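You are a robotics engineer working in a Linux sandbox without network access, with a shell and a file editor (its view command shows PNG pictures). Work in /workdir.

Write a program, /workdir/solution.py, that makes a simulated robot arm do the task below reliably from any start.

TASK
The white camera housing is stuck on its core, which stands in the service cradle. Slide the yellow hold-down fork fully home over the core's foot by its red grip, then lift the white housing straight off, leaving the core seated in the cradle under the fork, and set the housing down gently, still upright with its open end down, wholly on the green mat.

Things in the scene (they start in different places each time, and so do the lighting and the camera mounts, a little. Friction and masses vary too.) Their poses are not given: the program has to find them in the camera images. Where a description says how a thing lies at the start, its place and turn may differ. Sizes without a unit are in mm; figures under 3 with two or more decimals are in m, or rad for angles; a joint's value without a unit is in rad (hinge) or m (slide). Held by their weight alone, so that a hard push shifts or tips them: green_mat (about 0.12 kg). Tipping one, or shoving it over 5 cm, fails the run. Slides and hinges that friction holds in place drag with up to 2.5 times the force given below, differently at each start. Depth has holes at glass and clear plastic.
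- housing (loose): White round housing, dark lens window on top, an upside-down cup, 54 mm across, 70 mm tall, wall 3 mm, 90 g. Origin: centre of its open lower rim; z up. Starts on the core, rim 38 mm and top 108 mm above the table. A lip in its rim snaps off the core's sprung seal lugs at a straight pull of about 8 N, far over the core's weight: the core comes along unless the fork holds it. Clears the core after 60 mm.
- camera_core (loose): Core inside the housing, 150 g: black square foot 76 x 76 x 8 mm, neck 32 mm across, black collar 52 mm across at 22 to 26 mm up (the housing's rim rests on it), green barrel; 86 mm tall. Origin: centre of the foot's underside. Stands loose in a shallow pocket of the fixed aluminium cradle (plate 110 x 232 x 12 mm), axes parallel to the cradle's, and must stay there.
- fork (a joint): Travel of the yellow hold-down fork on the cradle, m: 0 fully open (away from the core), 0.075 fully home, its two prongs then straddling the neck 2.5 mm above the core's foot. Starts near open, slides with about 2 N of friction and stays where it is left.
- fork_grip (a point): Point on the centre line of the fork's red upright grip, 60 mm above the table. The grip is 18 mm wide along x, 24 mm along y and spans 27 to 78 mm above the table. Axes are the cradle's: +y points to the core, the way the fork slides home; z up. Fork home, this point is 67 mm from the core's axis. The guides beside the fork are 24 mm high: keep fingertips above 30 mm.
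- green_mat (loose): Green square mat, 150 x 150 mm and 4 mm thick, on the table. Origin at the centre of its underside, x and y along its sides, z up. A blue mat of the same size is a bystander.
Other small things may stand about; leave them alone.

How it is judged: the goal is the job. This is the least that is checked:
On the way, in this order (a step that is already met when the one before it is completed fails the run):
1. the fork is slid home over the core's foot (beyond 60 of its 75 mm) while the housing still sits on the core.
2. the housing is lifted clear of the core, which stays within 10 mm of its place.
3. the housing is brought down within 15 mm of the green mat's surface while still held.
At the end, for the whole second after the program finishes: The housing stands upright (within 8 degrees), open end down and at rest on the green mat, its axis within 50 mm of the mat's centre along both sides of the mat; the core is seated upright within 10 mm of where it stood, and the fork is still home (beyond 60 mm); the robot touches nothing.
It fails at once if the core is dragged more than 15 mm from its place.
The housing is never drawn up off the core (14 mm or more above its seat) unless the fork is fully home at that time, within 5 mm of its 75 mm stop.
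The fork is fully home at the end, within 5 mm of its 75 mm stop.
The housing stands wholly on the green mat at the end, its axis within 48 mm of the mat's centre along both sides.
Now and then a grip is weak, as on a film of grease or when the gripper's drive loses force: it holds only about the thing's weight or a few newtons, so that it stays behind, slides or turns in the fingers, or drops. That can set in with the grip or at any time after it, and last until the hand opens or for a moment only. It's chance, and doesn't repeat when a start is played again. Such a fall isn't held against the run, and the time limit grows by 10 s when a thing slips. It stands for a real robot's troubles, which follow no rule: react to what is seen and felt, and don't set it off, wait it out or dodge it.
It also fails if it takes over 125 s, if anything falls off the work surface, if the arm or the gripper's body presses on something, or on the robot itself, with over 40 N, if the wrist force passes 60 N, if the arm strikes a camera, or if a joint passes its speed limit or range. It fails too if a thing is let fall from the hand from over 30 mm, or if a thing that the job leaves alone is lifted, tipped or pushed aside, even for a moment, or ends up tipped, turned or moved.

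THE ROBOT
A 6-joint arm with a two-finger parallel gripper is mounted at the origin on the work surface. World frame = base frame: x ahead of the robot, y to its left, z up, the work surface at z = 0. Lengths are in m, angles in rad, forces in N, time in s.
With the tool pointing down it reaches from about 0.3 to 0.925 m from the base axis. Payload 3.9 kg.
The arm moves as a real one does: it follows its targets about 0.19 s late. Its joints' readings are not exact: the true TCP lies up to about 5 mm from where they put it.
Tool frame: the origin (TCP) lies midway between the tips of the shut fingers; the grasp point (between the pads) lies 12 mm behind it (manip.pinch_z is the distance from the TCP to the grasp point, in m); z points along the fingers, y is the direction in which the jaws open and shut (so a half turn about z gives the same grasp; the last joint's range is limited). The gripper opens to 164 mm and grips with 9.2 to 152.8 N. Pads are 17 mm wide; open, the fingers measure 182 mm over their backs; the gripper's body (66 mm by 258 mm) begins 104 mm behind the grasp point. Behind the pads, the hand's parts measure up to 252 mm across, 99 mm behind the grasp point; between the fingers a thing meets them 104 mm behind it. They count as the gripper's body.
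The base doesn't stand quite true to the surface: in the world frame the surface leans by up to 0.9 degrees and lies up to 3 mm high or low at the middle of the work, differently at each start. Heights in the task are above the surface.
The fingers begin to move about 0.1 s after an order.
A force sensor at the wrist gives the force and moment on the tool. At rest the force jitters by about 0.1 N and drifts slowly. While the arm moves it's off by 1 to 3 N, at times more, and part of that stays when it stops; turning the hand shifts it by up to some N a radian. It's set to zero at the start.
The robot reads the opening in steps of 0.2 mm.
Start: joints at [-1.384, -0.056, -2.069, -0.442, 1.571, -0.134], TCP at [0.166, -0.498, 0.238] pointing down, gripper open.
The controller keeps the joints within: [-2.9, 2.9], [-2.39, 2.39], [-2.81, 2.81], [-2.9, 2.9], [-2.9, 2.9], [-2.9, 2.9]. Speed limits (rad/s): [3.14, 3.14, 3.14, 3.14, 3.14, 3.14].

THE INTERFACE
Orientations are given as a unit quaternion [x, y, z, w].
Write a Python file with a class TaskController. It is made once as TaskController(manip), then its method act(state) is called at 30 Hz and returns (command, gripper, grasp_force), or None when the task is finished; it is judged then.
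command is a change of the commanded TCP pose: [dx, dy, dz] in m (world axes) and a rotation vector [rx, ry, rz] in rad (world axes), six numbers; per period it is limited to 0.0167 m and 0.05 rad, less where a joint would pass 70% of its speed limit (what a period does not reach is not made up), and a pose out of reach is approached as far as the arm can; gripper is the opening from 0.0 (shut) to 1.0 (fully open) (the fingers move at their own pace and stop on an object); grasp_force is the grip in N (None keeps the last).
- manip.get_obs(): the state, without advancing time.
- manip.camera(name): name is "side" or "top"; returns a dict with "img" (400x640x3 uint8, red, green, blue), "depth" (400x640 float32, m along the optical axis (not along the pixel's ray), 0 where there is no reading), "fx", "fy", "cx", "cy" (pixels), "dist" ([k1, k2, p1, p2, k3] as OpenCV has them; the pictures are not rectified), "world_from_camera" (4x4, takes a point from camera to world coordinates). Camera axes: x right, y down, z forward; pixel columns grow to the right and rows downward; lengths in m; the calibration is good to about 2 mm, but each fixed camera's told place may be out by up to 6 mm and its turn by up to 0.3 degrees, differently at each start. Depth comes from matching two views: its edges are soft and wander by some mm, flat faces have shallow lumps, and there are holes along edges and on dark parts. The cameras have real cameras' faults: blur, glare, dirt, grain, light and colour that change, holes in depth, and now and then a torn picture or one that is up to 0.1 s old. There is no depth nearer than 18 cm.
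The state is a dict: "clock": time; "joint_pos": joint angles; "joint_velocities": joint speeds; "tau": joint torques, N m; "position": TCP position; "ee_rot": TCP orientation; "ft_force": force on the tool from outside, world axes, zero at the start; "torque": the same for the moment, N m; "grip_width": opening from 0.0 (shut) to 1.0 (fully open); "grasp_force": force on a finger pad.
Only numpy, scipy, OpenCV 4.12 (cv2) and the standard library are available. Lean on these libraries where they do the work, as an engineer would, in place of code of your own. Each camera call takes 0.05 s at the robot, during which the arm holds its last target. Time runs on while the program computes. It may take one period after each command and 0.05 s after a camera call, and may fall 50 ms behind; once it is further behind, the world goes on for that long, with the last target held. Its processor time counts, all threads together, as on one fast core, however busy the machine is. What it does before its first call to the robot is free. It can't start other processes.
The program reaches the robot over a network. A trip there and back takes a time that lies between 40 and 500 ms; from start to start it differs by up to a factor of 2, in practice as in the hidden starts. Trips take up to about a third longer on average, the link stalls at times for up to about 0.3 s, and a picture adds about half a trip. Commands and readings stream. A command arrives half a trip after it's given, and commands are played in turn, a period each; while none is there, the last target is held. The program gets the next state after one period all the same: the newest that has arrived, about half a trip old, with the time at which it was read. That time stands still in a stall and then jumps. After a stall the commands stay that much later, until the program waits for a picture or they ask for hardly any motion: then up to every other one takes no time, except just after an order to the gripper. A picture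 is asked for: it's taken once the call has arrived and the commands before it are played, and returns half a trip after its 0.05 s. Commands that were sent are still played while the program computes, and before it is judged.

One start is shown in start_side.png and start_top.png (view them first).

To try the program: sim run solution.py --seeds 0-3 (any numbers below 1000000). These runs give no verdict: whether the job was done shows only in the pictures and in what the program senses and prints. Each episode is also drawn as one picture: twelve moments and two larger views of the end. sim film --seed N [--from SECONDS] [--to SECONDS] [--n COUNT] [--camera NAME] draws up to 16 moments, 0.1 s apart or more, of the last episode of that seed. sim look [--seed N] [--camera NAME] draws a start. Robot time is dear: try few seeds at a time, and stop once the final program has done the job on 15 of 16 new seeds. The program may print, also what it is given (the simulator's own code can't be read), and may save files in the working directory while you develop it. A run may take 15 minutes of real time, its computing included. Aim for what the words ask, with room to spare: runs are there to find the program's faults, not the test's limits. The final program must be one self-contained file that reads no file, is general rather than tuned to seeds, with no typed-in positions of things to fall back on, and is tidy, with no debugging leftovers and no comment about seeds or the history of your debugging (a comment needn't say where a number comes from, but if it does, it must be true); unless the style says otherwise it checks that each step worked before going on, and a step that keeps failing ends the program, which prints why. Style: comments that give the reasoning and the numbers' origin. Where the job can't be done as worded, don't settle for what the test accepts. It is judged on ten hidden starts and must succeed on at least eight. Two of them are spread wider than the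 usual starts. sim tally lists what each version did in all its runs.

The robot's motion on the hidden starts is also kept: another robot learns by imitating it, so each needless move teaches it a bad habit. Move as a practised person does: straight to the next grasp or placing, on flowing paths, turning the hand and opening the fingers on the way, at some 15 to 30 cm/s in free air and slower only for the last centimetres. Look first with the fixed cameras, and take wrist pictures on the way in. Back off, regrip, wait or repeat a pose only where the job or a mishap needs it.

View /workdir/start_side.png

View /workdir/start_top.png

```bash
cd /workdir; ls -la; sim --help; sim run --help; sim look --help; sim film --help; nproc; python3 -c "import cv2,scipy,numpy;print(cv2.__version__,scipy.__version__,numpy.__version__)"; python3 -c "import matplotlib"
```

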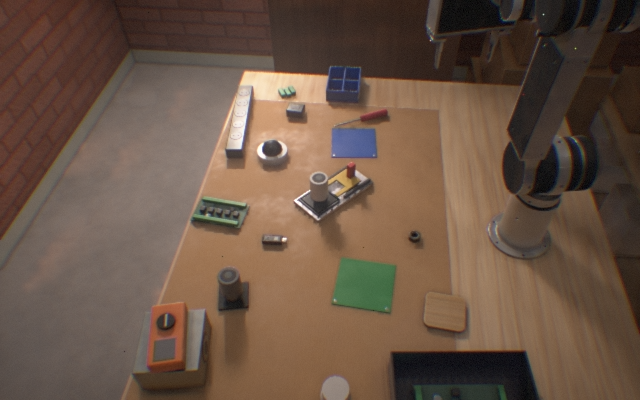

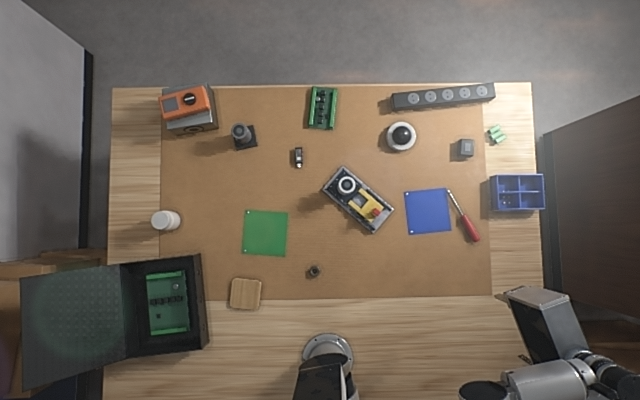

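```text
total 644
drwxr-xr-x  3 agent agent   4096 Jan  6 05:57 .
drwxr-xr-x 23 root  root    4096 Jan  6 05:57 ..
drwxr-xr-x  2 agent agent   4096 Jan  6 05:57 pics
-rw-r--r--  1 agent agent 331988 Jan  1  1970 start_side.png
-rw-r--r--  1 agent agent 309230 Jan  1  1970 start_top.png
usage: sim [-h] {run,look,film,tally} ...

positional arguments:
  {run,look,film,tally}

options:
  -h, --help            show this help message and exit
usage: sim run [-h] [--seeds SEEDS] [--film] program

positional arguments:
  program

options:
  -h, --help     show this help message and exit
  --seeds SEEDS
  --film
usage: sim look [-h] [--seed SEED] [--camera CAMERA]

options:
  -h, --help       show this help message and exit
  --seed SEED
  --camera CAMERA
usage: sim film [-h] [--seed SEED] [--from START] [--to STOP] [--n N]
                [--camera CAMERA]

options:
  -h, --help       show this help message and exit
  --seed SEED
  --from START
  --to STOP
  --n N
  --camera CAMERA
4
4.12.0 1.16.1 2.3.5
Traceback (most recent call last):
  File "<string>", line 1, in <module>
    import matplotlib
ModuleNotFoundError: No module named 'matplotlib'
```

```bash
cd /workdir; mkdir -p data; cat > grab.py <<'E'
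import numpy as np, pickle, time, os
class TaskController:
    def __init__(s, m):
        s.m=m
    def act(s, st):
        print(st, s.m.pinch_z, [a for a in dir(s.m) if not a.startswith('_')])
        d={'st':st,'pics':[]}
        for i in range(3):
            for n in ('top','side'):
                c=s.m.camera(n); d['pics'].append((n,c)); print(s.m.get_obs()['clock'])
        pickle.dump(d,open('/workdir/data/g_%d.pkl'%(time.time()*1000),'wb'))
        return None
E
time sim run grab.py --seeds 0-7; ls -la data pics
```

```text
seed 0: ran (5.44 s)
  peaks (forces smoothed over 0.04 s; joint_speed as a share of its limit): {'wrist_N': 0.04, 'joint_speed': 0.0}
  printed:
    {'clock': 0.0, 'joint_pos': array([-1.38420071, -0.05623032, -2.06895713, -0.44137262,  1.57080039,
           -0.13420513]), 'joint_velocities': array([ 0.00065962, -0.00094513, -0.00069066,  0.00019496, -0.00129009,
            0.00020543]), 'tau': array([-8.45226196e-02, -3.10186361e+01,  3.32771228e+01, -7.82674488e+00,
           -6.09262681e-03,  7.41748020e-03]), 'position': array([ 0.16550491, -0.49807783,  0.23833671]), 'ee_rot': array([ 8.10964380e-01, -5.85095459e-01, -2.00934102e-04, -1.93476594e-04]), 'ft_force': array([0., 0., 0.]), 'torque': array([-2.89823793e-05, -4.07791336e-04,  2.46677220e-04]), 'grasp_force': 0.0, 'grip_width': 0.9994392295501645} 0.0115 ['MotionError', 'camera', 'get_obs', 'pinch_z']
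    0.4833
    1.1917
    1.875
    2.55
    3.25
    3.925
seed 1: ran (6.24 s)
  peaks (forces smoothed over 0.04 s; joint_speed as a share of its limit): {'wrist_N': 0.04, 'joint_speed': 0.0}
  printed:
    {'clock': 0.0, 'joint_pos': array([-1.3842036 , -0.05597723, -2.068964  , -0.4413771 ,  1.57079505,
           -0.13419885]), 'joint_velocities': array([-2.42312094e-04,  1.48806983e-04, -7.11030087e-04, -8.37771881e-05,
            1.36218886e-03,  9.36171499e-04]), 'tau': array([ 3.45526067e-01, -2.66563096e+01,  3.31910762e+01, -7.80098877e+00,
            5.57126905e-02,  1.73817403e-02]), 'position': array([ 0.16549989, -0.4980681 ,  0.23820232]), 'ee_rot': array([ 8.10961662e-01, -5.85099151e-01, -2.95435655e-04, -2.79471029e-04]), 'ft_force': array([0., 0., 0.]), 'torque': array([0.00472653, 0.00315084, 0.00178101]), 'grasp_force': 0.0, 'grip_width': 0.9994392295501645} 0.0115 ['MotionError', 'camera', 'get_obs', 'pinch_z']
    0.5583
    1.375
    2.2083
    3.0167
    3.85
    4.6833
seed 2: ran (6.2 s)
  peaks (forces smoothed over 0.04 s; joint_speed as a share of its limit): {'wrist_N': 0.04, 'joint_speed': 0.0}
  printed:
    {'clock': 0.0, 'joint_pos': array([-1.38419385, -0.05622767, -2.06895883, -0.44137341,  1.5707997 ,
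           -0.13419655]), 'joint_velocities': array([-0.00024593, -0.00113479,  0.00161264,  0.00148163,  0.00077325,
           -0.00084416]), 'tau': array([-1.84347792e-01, -3.09965881e+01,  3.32959121e+01, -7.83211152e+00,
           -1.42345132e-02, -1.34658345e-02]), 'position': array([ 0.165508  , -0.49807612,  0.23833458]), 'ee_rot': array([ 8.10963876e-01, -5.85096156e-01, -2.02468816e-04, -1.94448905e-04]), 'ft_force': array([0., 0., 0.]), 'torque': array([-7.25576513e-05,  6.86662049e-04,  5.17807355e-04]), 'grasp_force': 0.0, 'grip_width': 0.9994392295501645} 0.0115 ['MotionError', 'camera', 'get_obs', 'pinch_z']
    0.5583
    1.3583
    2.1583
    2.9917
    3.8083
    4.6417
seed 3: ran (6.2 s)
  peaks (forces smoothed over 0.04 s; joint_speed as a share of its limit): {'wrist_N': 0.06, 'joint_speed': 0.0}
  printed:
    {'clock': 0.0, 'joint_pos': array([-1.38419331, -0.05623014, -2.06896165, -0.44137447,  1.57081042,
           -0.13419994]), 'joint_velocities': array([-6.75142324e-04,  1.92293821e-05,  3.72691477e-04,  4.03772104e-04,
           -1.51792808e-04, -7.08307861e-04]), 'tau': array([-4.19782900e-01, -3.13623305e+01,  3.31751375e+01, -7.78443778e+00,
           -3.86195273e-02, -2.81611407e-03]), 'position': array([ 0.16551133, -0.49807456,  0.23833457]), 'ee_rot': array([ 8.10965026e-01, -5.85094563e-01, -1.98517606e-04, -1.98094331e-04]), 'ft_force': array([0., 0., 0.]), 'torque': array([-0.00372094,  0.0005828 ,  0.00283656]), 'grasp_force': 0.0, 'grip_width': 0.9994392295501645} 0.0115 ['MotionError', 'camera', 'get_obs', 'pinch_z']
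    0.5667
    1.3917
    2.1917
    3.0083
    3.8333
    4.65
seed 4: ran (4.85 s)
  peaks (forces smoothed over 0.04 s; joint_speed as a share of its limit): {'wrist_N': 0.05, 'joint_speed': 0.0}
  printed:
    {'clock': 0.0, 'joint_pos': array([-1.38420214, -0.05623146, -2.06896052, -0.44137282,  1.57079707,
           -0.13420014]), 'joint_velocities': array([-1.36012141e-05, -2.59766651e-04, -5.96236365e-04, -3.20418889e-04,
           -7.11678631e-04,  4.14298627e-04]), 'tau': array([ 2.73686277e-01, -3.14526961e+01,  3.31430823e+01, -7.79095108e+00,
            1.06869594e-02, -1.01333321e-02]), 'position': array([ 0.16550294, -0.49807684,  0.2383355 ]), 'ee_rot': array([ 8.10962501e-01, -5.85098063e-01, -2.02816747e-04, -1.92973261e-04]), 'ft_force': array([0., 0., 0.]), 'torque': array([ 0.00066007, -0.00123454,  0.00577705]), 'grasp_force': 0.0, 'grip_width': 0.9994392295501645} 0.0115 ['MotionError', 'camera', 'get_obs', 'pinch_z']
    0.4083
    1.0083
    1.5917
    2.1833
    2.7667
    3.375
seed 5: ran (6.21 s)
  peaks (forces smoothed over 0.04 s; joint_speed as a share of its limit): {'wrist_N': 0.04, 'joint_speed': 0.0}
  printed:
    {'clock': 0.0, 'joint_pos': array([-1.38419629, -0.05622963, -2.06896026, -0.44137685,  1.57080245,
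           -0.13420328]), 'joint_velocities': array([ 0.00047404,  0.00065802, -0.00036628, -0.00064446,  0.00057825,
            0.00032539]), 'tau': array([-1.47806958e-01, -3.09222470e+01,  3.33130117e+01, -7.82516708e+00,
           -2.86664853e-02,  8.60027639e-03]), 'position': array([ 0.1655077 , -0.49807683,  0.23833559]), 'ee_rot': array([ 8.10965131e-01, -5.85094418e-01, -2.00075561e-04, -1.94078660e-04]), 'ft_force': array([0., 0., 0.]), 'torque': array([-0.00555978, -0.00195544, -0.00047433]), 'grasp_force': 0.0, 'grip_width': 0.9994392295501645} 0.0115 ['MotionError', 'camera', 'get_obs', 'pinch_z']
    0.55
    1.375
    2.1917
    3.0167
    3.8417
    4.65
seed 6: ran (5.31 s)
  peaks (forces smoothed over 0.04 s; joint_speed as a share of its limit): {'wrist_N': 0.03, 'joint_speed': 0.0}
  printed:
    {'clock': 0.0, 'joint_pos': array([-1.38420525, -0.05623236, -2.06896087, -0.44137497,  1.5707927 ,
           -0.13419699]), 'joint_velocities': array([-4.62338451e-04,  4.75736340e-04, -2.63161662e-05, -2.23861354e-04,
           -3.45164067e-04,  7.08928310e-04]), 'tau': array([ 2.42993243e-01, -3.12278576e+01,  3.32222017e+01, -7.79056628e+00,
            4.77514030e-02,  8.33809639e-03]), 'position': array([ 0.16550017, -0.49807812,  0.23833625]), 'ee_rot': array([ 8.10960672e-01, -5.85100599e-01, -2.03347174e-04, -1.90463855e-04]), 'ft_force': array([0., 0., 0.]), 'torque': array([ 0.00068767, -0.00372069,  0.00256555]), 'grasp_force': 0.0, 'grip_width': 0.9994392295501645} 0.0115 ['MotionError', 'camera', 'get_obs', 'pinch_z']
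    0.4583
    1.125
    1.8
    2.4667
    3.1333
    3.8083
seed 7: ran (5.92 s)
  peaks (forces smoothed over 0.04 s; joint_speed as a share of its limit): {'wrist_N': 0.06, 'joint_speed': 0.0}
  printed:
    {'clock': 0.0, 'joint_pos': array([-1.38419716, -0.05622571, -2.06954505, -0.44138115,  1.57080519,
           -0.13420236]), 'joint_velocities': array([-0.00054512, -0.0005724 ,  0.00029144,  0.00012164,  0.00099248,
           -0.00076802]), 'tau': array([-3.20294807e-01, -3.09465925e+01,  2.95939773e+01, -7.78568423e+00,
           -4.26511852e-02, -2.59256907e-02]), 'position': array([ 0.16545866, -0.49781498,  0.23801651]), 'ee_rot': array([ 8.10964507e-01, -5.85095072e-01, -4.11096234e-04, -3.96213906e-04]), 'ft_force': array([0., 0., 0.]), 'torque': array([ 0.00438456, -0.00152827, -0.00404828]), 'grasp_force': 0.0, 'grip_width': 0.9994392295501645} 0.0115 ['MotionError', 'camera', 'get_obs', 'pinch_z']
    0.525
    1.3
    2.0667
    2.85
    3.6
    4.3833
8 run
data:
total 84040
drwxr-xr-x 2 agent agent     4096 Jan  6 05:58 .
drwxr-xr-x 4 agent agent     4096 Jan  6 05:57 ..
-rw-r--r-- 1 agent agent 10755167 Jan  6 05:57 g_1799215076761.pkl
-rw-r--r-- 1 agent agent 10755167 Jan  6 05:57 g_1799215076879.pkl
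-rw-r--r-- 1 agent agent 10755167 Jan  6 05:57 g_1799215077267.pkl
-rw-r--r-- 1 agent agent 10755167 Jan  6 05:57 g_1799215077410.pkl
-rw-r--r-- 1 agent agent 10755167 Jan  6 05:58 g_1799215088615.pkl
-rw-r--r-- 1 agent agent 10755167 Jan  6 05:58 g_1799215089883.pkl
-rw-r--r-- 1 agent agent 10755167 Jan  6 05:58 g_1799215090066.pkl
-rw-r--r-- 1 agent agent 10755167 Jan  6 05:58 g_1799215090797.pkl

pics:
total 8
drwxr-xr-x 2 agent agent 4096 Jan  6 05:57 .
drwxr-xr-x 4 agent agent 4096 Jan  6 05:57 ..

real	0m27.037s
user	0m0.036s
sys	0m0.004s
```

```bash
cd /workdir; cat > v.py <<'E'
import pickle,glob,cv2,numpy as np
np.set_printoptions(precision=4,suppress=True)
fs=sorted(glob.glob('data/g_*.pkl'))
T=[];S=[]
for f in fs:
    d=pickle.load(open(f,'rb'))
    for n,c in d['pics'][:2]:
        if f in fs[:2]:print(n,{k:v for k,v in c.items() if k not in('img','depth')})
        (T if n=='top' else S).append(c['img'][...,::-1])
for n,L in(('T',T),('S',S)):
    cv2.imwrite(f'pics/{n}.png',np.vstack([np.hstack(L[i:i+2]) for i in range(0,8,2)]))
E
python3 v.py
```

View /workdir/pics/T.png

View /workdir/pics/S.png

```text
top {'fx': 354.90000000000003, 'fy': 354.90000000000003, 'cx': 319.5, 'cy': 199.5, 'dist': array([-0.05,  0.06,  0.  ,  0.  ,  0.  ]), 'world_from_camera': array([[ 0.0111, -0.9971,  0.0756,  0.4503],
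       [-0.9999, -0.0104,  0.01  ,  0.007 ],
       [-0.0092, -0.0757, -0.9971,  1.2204],
       [ 0.    ,  0.    ,  0.    ,  1.    ]])}
side {'fx': 504.2222222222223, 'fy': 504.2222222222223, 'cx': 333.5, 'cy': 211.38888888888889, 'dist': array([-0.0024,  0.    ,  0.    ,  0.    ,  0.    ]), 'world_from_camera': array([[-0.9918, -0.0949,  0.0853,  0.42  ],
       [-0.1276,  0.7513, -0.6475,  0.9158],
       [-0.0027, -0.6531, -0.7573,  1.1175],
       [ 0.    ,  0.    ,  0.    ,  1.    ]])}
top {'fx': 354.90000000000003, 'fy': 354.90000000000003, 'cx': 319.5, 'cy': 199.5, 'dist': array([-0.05,  0.06,  0.  ,  0.  ,  0.  ]), 'world_from_camera': array([[ 0.0025, -0.9972,  0.0742,  0.444 ],
       [-0.9992,  0.0006,  0.0412, -0.0033],
       [-0.0411, -0.0742, -0.9964,  1.1999],
       [ 0.    ,  0.    ,  0.    ,  1.    ]])}
side {'fx': 504.2222222222223, 'fy': 504.2222222222223, 'cx': 333.5, 'cy': 211.38888888888889, 'dist': array([-0.0024,  0.    ,  0.    ,  0.    ,  0.    ]), 'world_from_camera': array([[-0.99  , -0.1111,  0.0875,  0.4182],
       [-0.1412,  0.748 , -0.6486,  0.9218],
       [ 0.0066, -0.6544, -0.7561,  1.1197],
       [ 0.    ,  0.    ,  0.    ,  1.    ]])}
```

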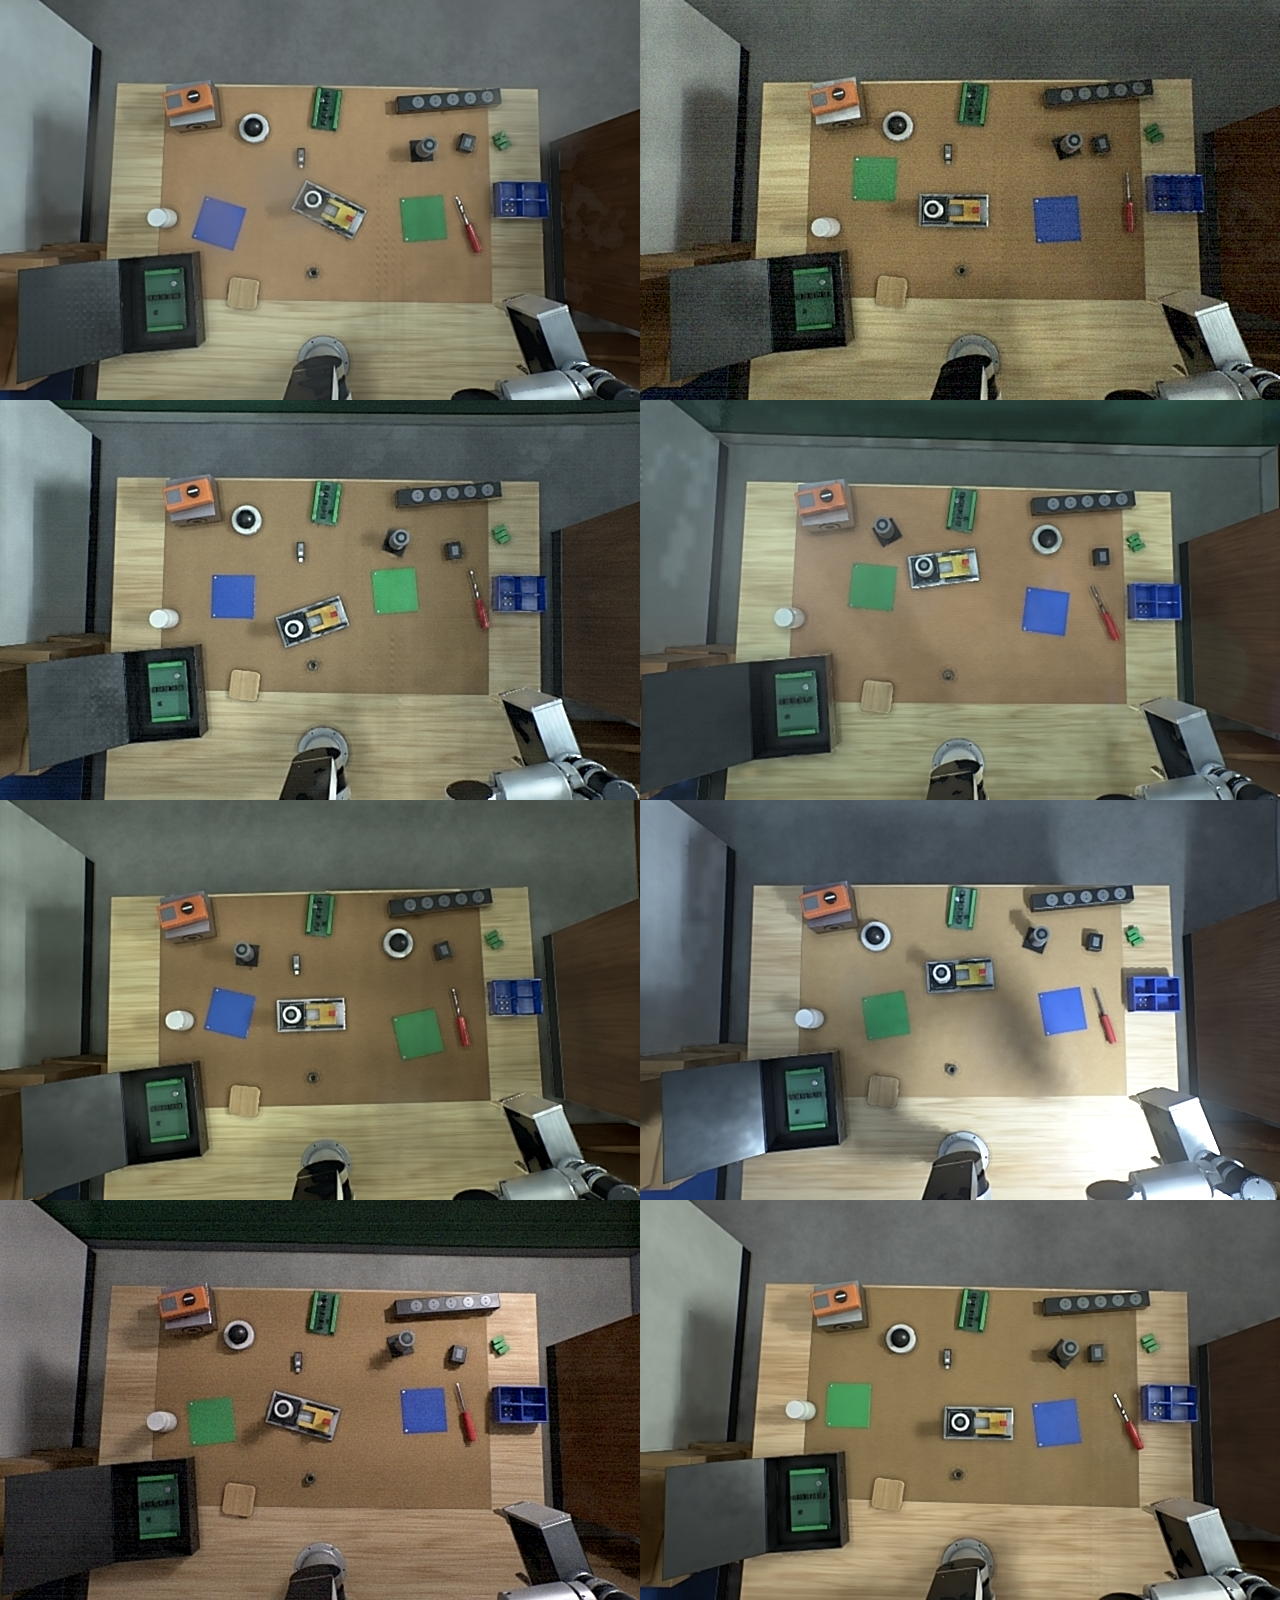

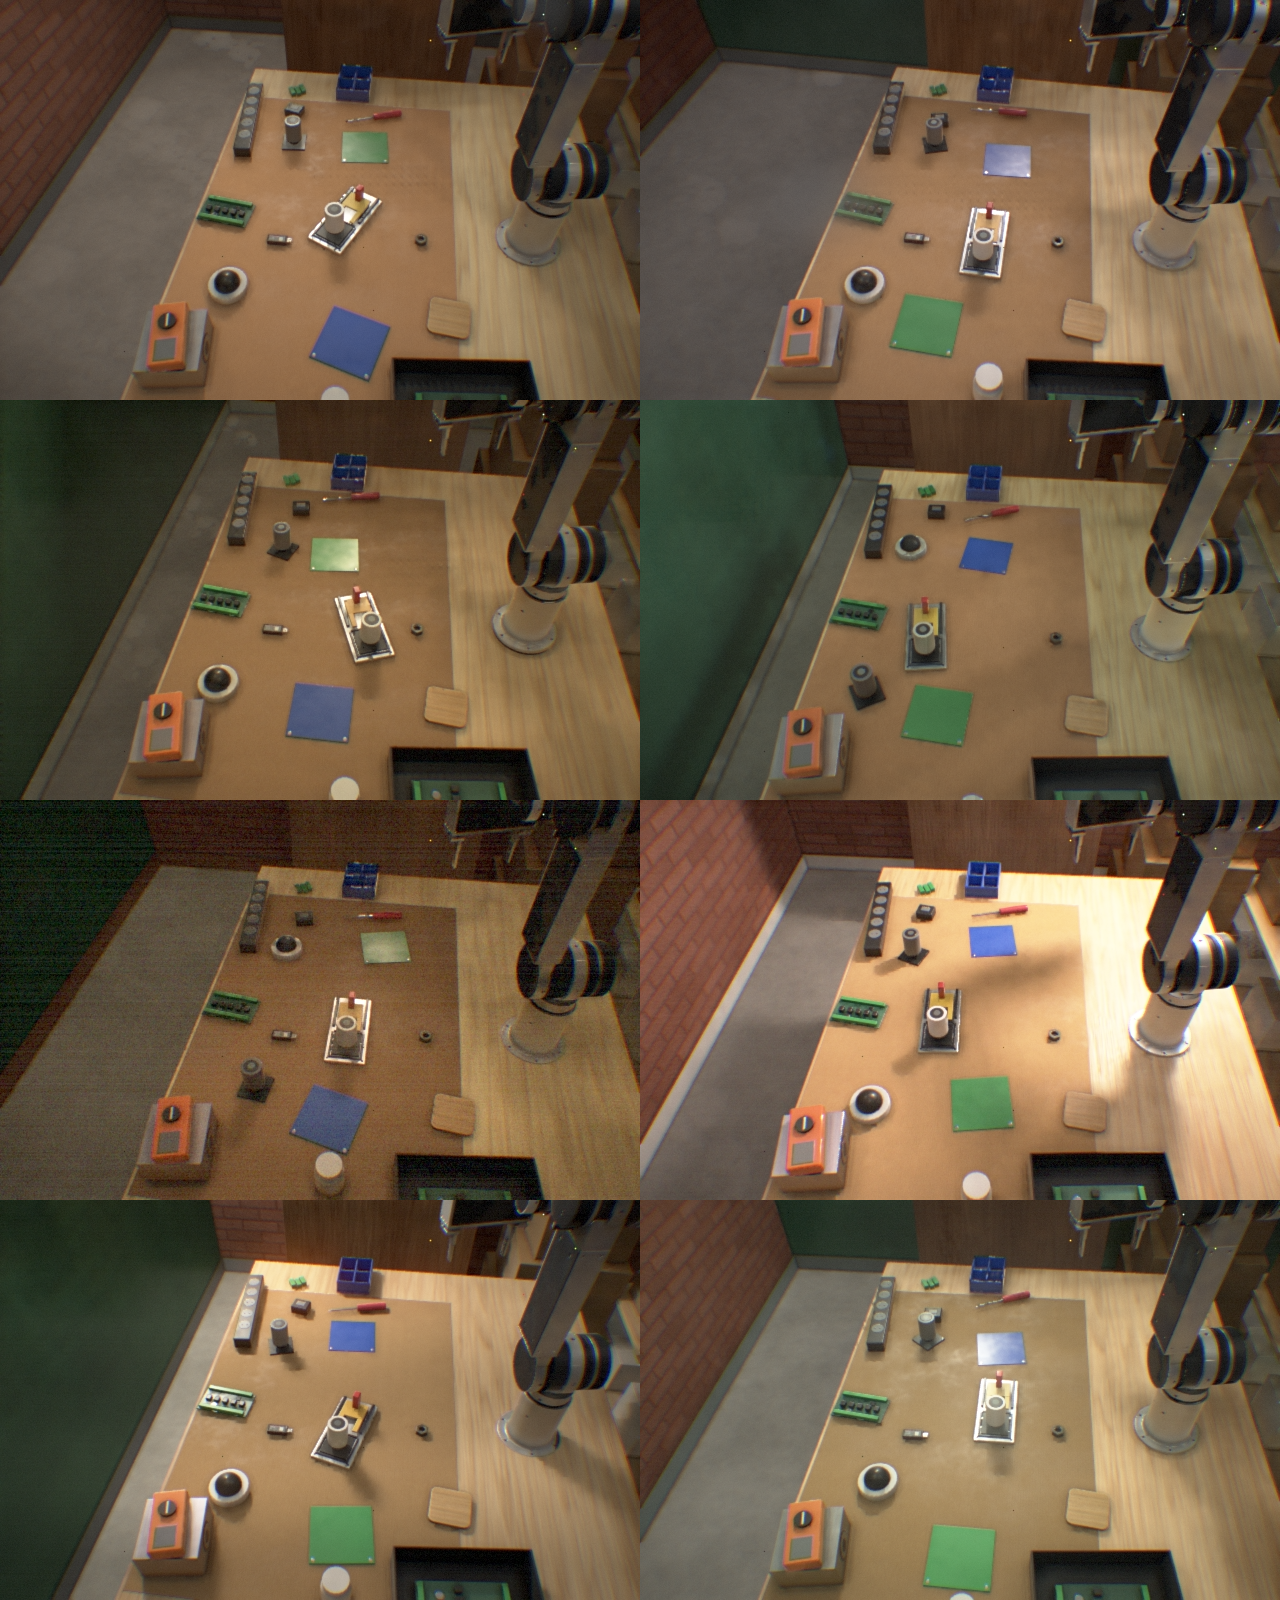

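```bash
cd /workdir; cat > v2.py <<'E'
import pickle,glob,cv2,numpy as np
np.set_printoptions(precision=4,suppress=True)
fs=sorted(glob.glob('data/g_*.pkl'))
def cloud(c):
    K=np.array([[c['fx'],0,c['cx']],[0,c['fy'],c['cy']],[0,0,1]])
    u,v=np.meshgrid(np.arange(640.),np.arange(400.))
    n=cv2.undistortPoints(np.stack([u,v],-1).reshape(-1,1,2),K,c['dist']).reshape(400,640,2)
    P=np.dstack([n,np.ones((400,640))])*c['depth'][...,None]
    T=c['world_from_camera'];return P@T[:3,:3].T+T[:3,3]
ct=[(330,208),(314,210),(312,222),(304,168),(311,215),(320,175),(304,216),(338,222)]
cs=[(345,215),(345,238),(365,222),(286,230),(348,225),(300,215),(343,228),(356,208)]
rows=[]
for f,a,b in zip(fs,ct,cs):
    d=pickle.load(open(f,'rb'));r=[]
    for (n,c),p in zip(d['pics'][:2],(a,b)):
        P=cloud(c);s=np.s_[p[1]-45:p[1]+45,p[0]-45:p[0]+45]
        h=cv2.applyColorMap(np.clip((P[...,2]+.01)/.13*255,0,255).astype('u1'),cv2.COLORMAP_TURBO);h[c['depth']==0]=0
        r+=[cv2.resize(c['img'][s][...,::-1],None,fx=4.5,fy=4.5,interpolation=cv2.INTER_CUBIC),cv2.resize(h[s],None,fx=4.5,fy=4.5,interpolation=0)]
    rows.append(np.hstack(r))
cv2.imwrite('pics/a.png',np.vstack(rows[:4]));cv2.imwrite('pics/b.png',np.vstack(rows[4:]))
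E
python3 v2.py
```

View /workdir/pics/a.png

View /workdir/pics/b.png

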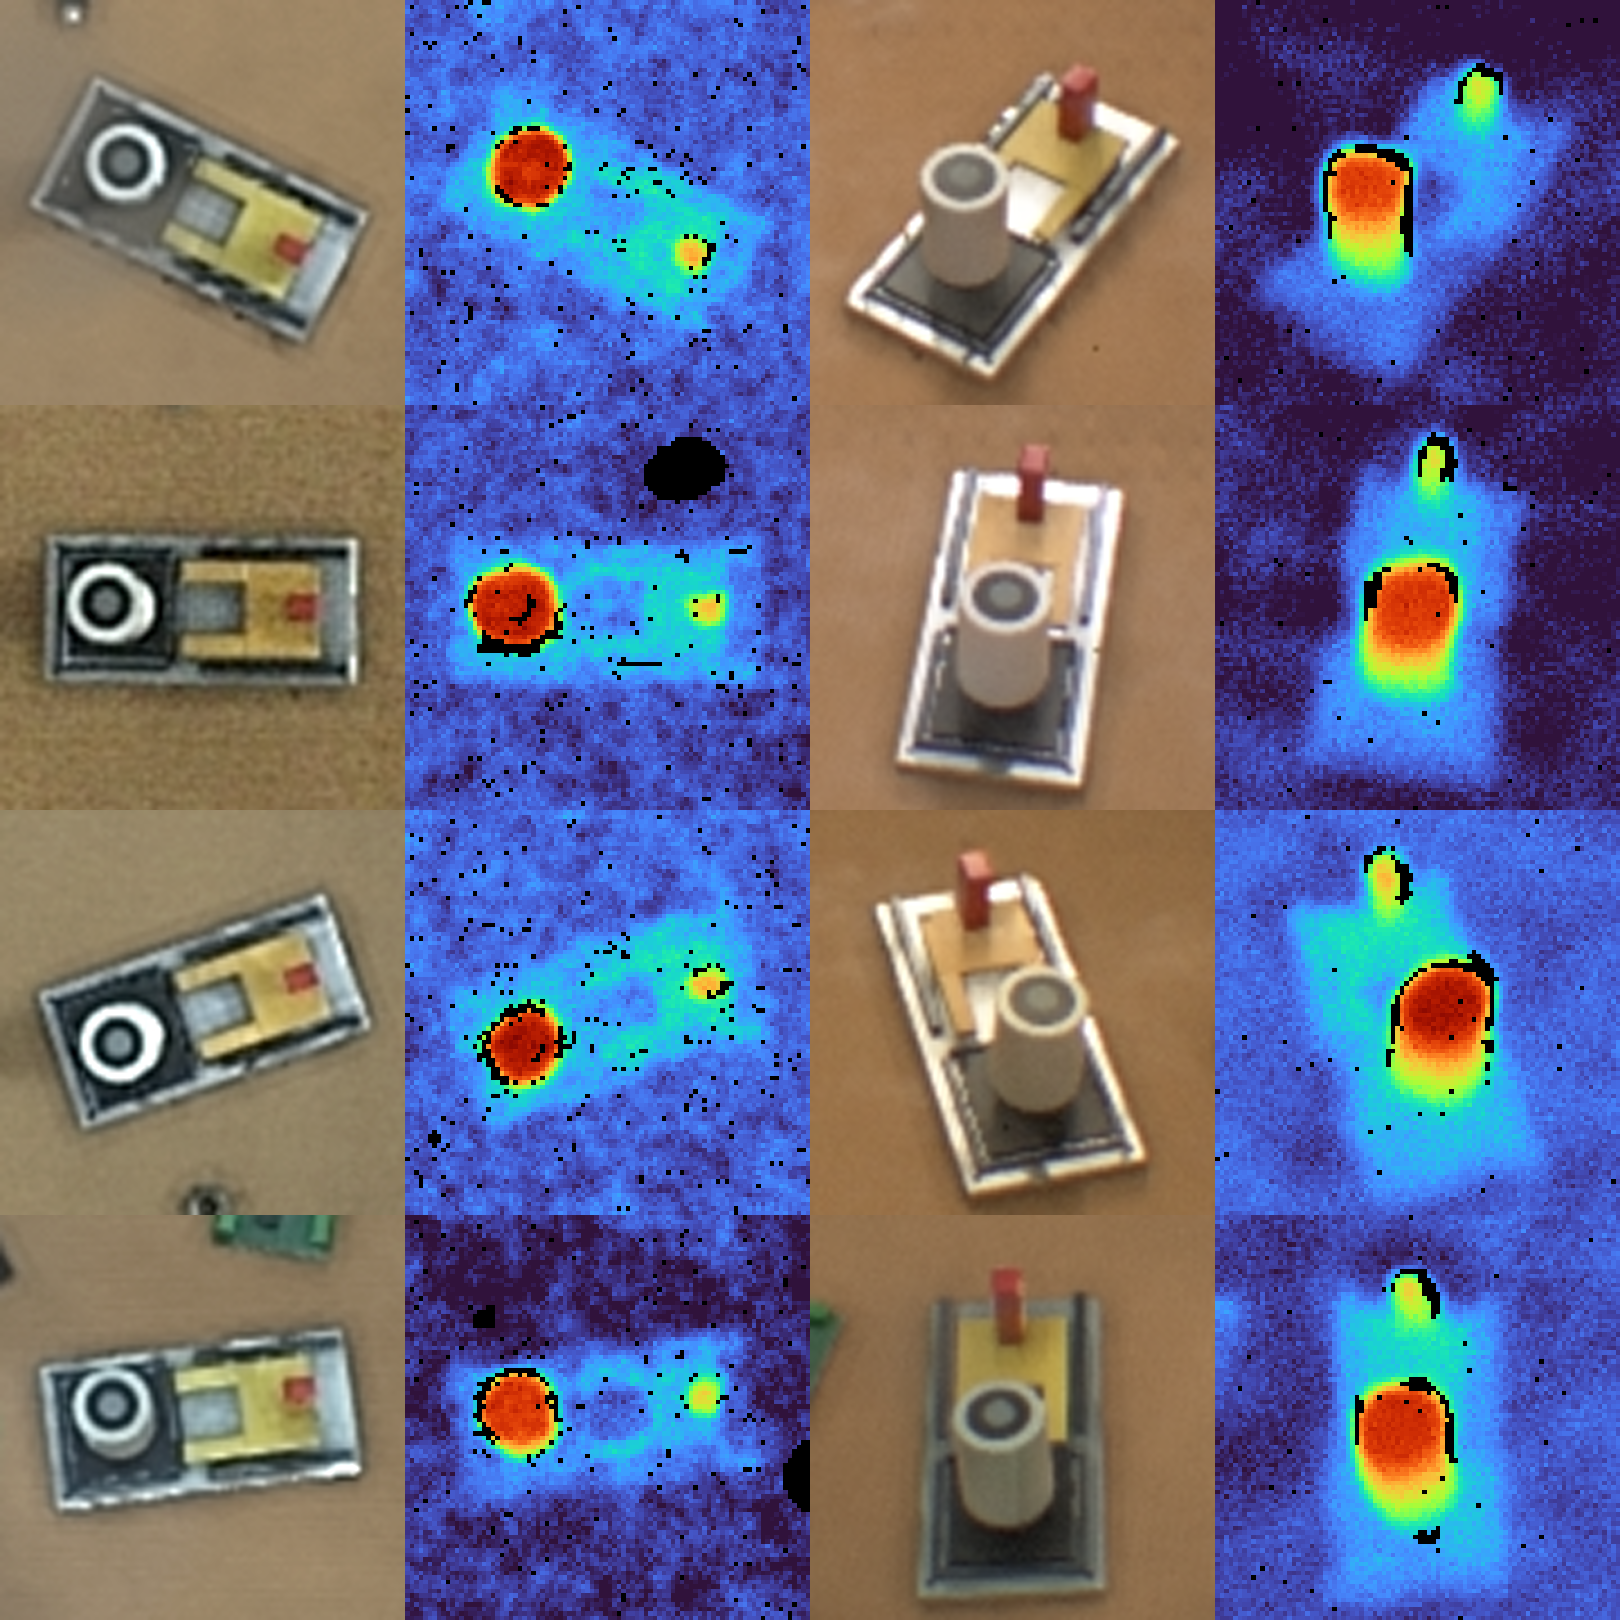

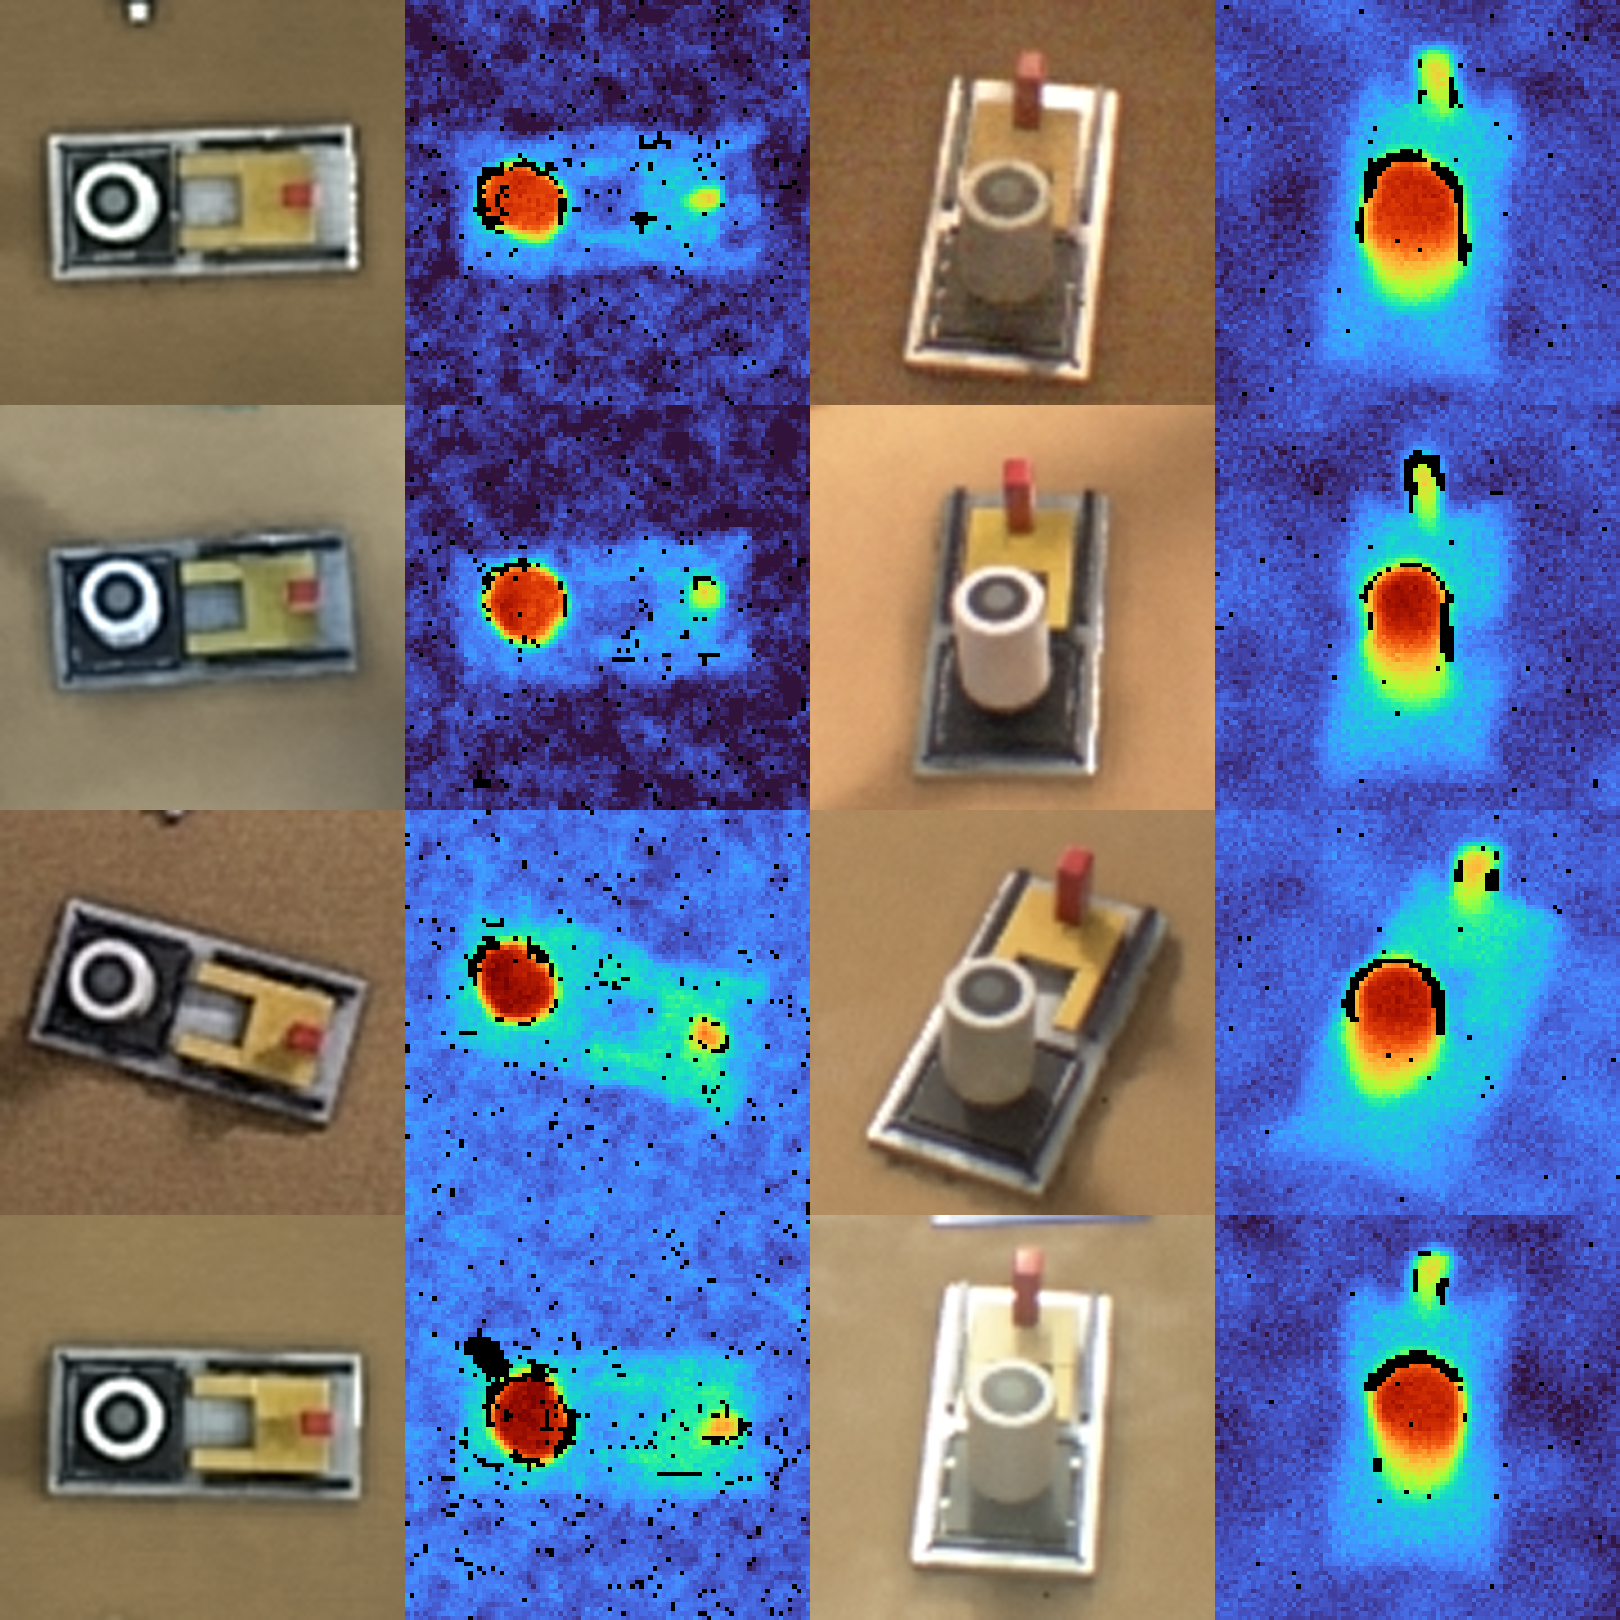

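```bash
cd /workdir; cat > per.py <<'E'
import cv2,numpy as np
from scipy import ndimage
class View:
    def __init__(s,c):
        s.img=c['img'];s.depth=c['depth'];s.dist=np.asarray(c['dist'],float)
        s.K=np.array([[c['fx'],0,c['cx']],[0,c['fy'],c['cy']],[0,0,1.]])
        T=np.asarray(c['world_from_camera']);s.R=T[:3,:3];s.o=T[:3,3]
    def rays(s,uv):
        n=cv2.undistortPoints(np.asarray(uv,float).reshape(-1,1,2),s.K,s.dist).reshape(-1,2)
        return np.c_[n,np.ones(len(n))]@s.R.T
    def pix(s,P):
        c=(P-s.o)@s.R; n=c[...,:2]/c[...,2:]; r2=(n**2).sum(-1,keepdims=True)
        return (n*(1+r2*(s.dist[0]+r2*s.dist[1]))*np.diag(s.K)[:2]+s.K[:2,2]).astype('f4')
    def plan(s,im,c,z,half,step):
        g=np.arange(-half,half+step/2,step)
        P=np.stack(np.broadcast_arrays(c[0]+g[:,None],c[1]+g[None],z),-1)
        return cv2.remap(im,s.pix(P),None,cv2.INTER_CUBIC),P
E
cat > v3.py <<'E'
import pickle,glob
from per import *
np.set_printoptions(precision=4,suppress=True,linewidth=150)
fs=sorted(glob.glob('data/g_*.pkl'));rows=[];ex=[]
for f in fs:
    d=pickle.load(open(f,'rb'));r=[]
    for n,c in d['pics'][:2]:
        v=View(c);u,w=np.meshgrid(np.arange(640.),np.arange(400.))
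        P=v.o+v.rays(np.dstack([u,w])).reshape(400,640,3)*v.depth[...,None]
        m=(v.depth>0)&(P[...,0]>.2)&(P[...,0]<.85)&(abs(P[...,1])<.5)&(abs(P[...,2])<.03)
        Q=P[m];A=np.c_[Q[:,0]-.5,Q[:,1],np.ones(len(Q))];k=np.ones(len(Q),bool)
        for t in(.012,.008,.006,.005,.005):
            a=np.linalg.lstsq(A[k],Q[k,2],rcond=None)[0];k=abs(A@a-Q[:,2])<t
        print(n,a*1000,end='  ')
        lab=cv2.cvtColor(v.img,cv2.COLOR_RGB2LAB)
        im=cv2.GaussianBlur(v.img.astype('f4'),(0,0),.8)+8
        red=(im[...,0]-im[...,1])/(im[...,0]+im[...,1])-0.6*np.maximum(0,(im[...,1]-im[...,2])/(im[...,1]+im[...,2]))
        grn=(im[...,1]-np.maximum(im[...,0],im[...,2]))/im[...,1]
        r+=[np.clip(v.plan(x,(.55,0),0.03,.4,.004)[0]*500+80,0,255).astype('u1') for x in(red,grn)]
    print();rows.append(np.hstack(r))
cv2.imwrite('pics/a.png',np.hstack([np.vstack(rows[:4]),np.vstack(rows[4:])]))
E
python3 v3.py
```

View /workdir/pics/a.png

```text
top [-3.373   7.8943  5.3797]  side [-6.0528 10.716  -8.9371]  
top [ 3.4328 11.8254  0.3519]  side [ 8.0683 13.2635 -7.9907]  
top [12.8323  0.0373  6.0479]  side [13.9579 -0.0685  5.7978]  
top [-12.3811   3.4883  -2.9021]  side [-13.9578  -1.2359   3.2386]  
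top [-10.101   -1.3601  -3.7957]  side [-11.2415  -0.6696   0.4585]  
top [ 0.2891 12.7869 -5.4939]  side [ 1.5422 15.9298  0.1621]  
top [-8.6182  0.366   9.5135]  side [-7.889   2.2971  5.1936]  
top [10.2401 12.1253  8.6316]  side [ 5.281  13.4328  0.9284]
```

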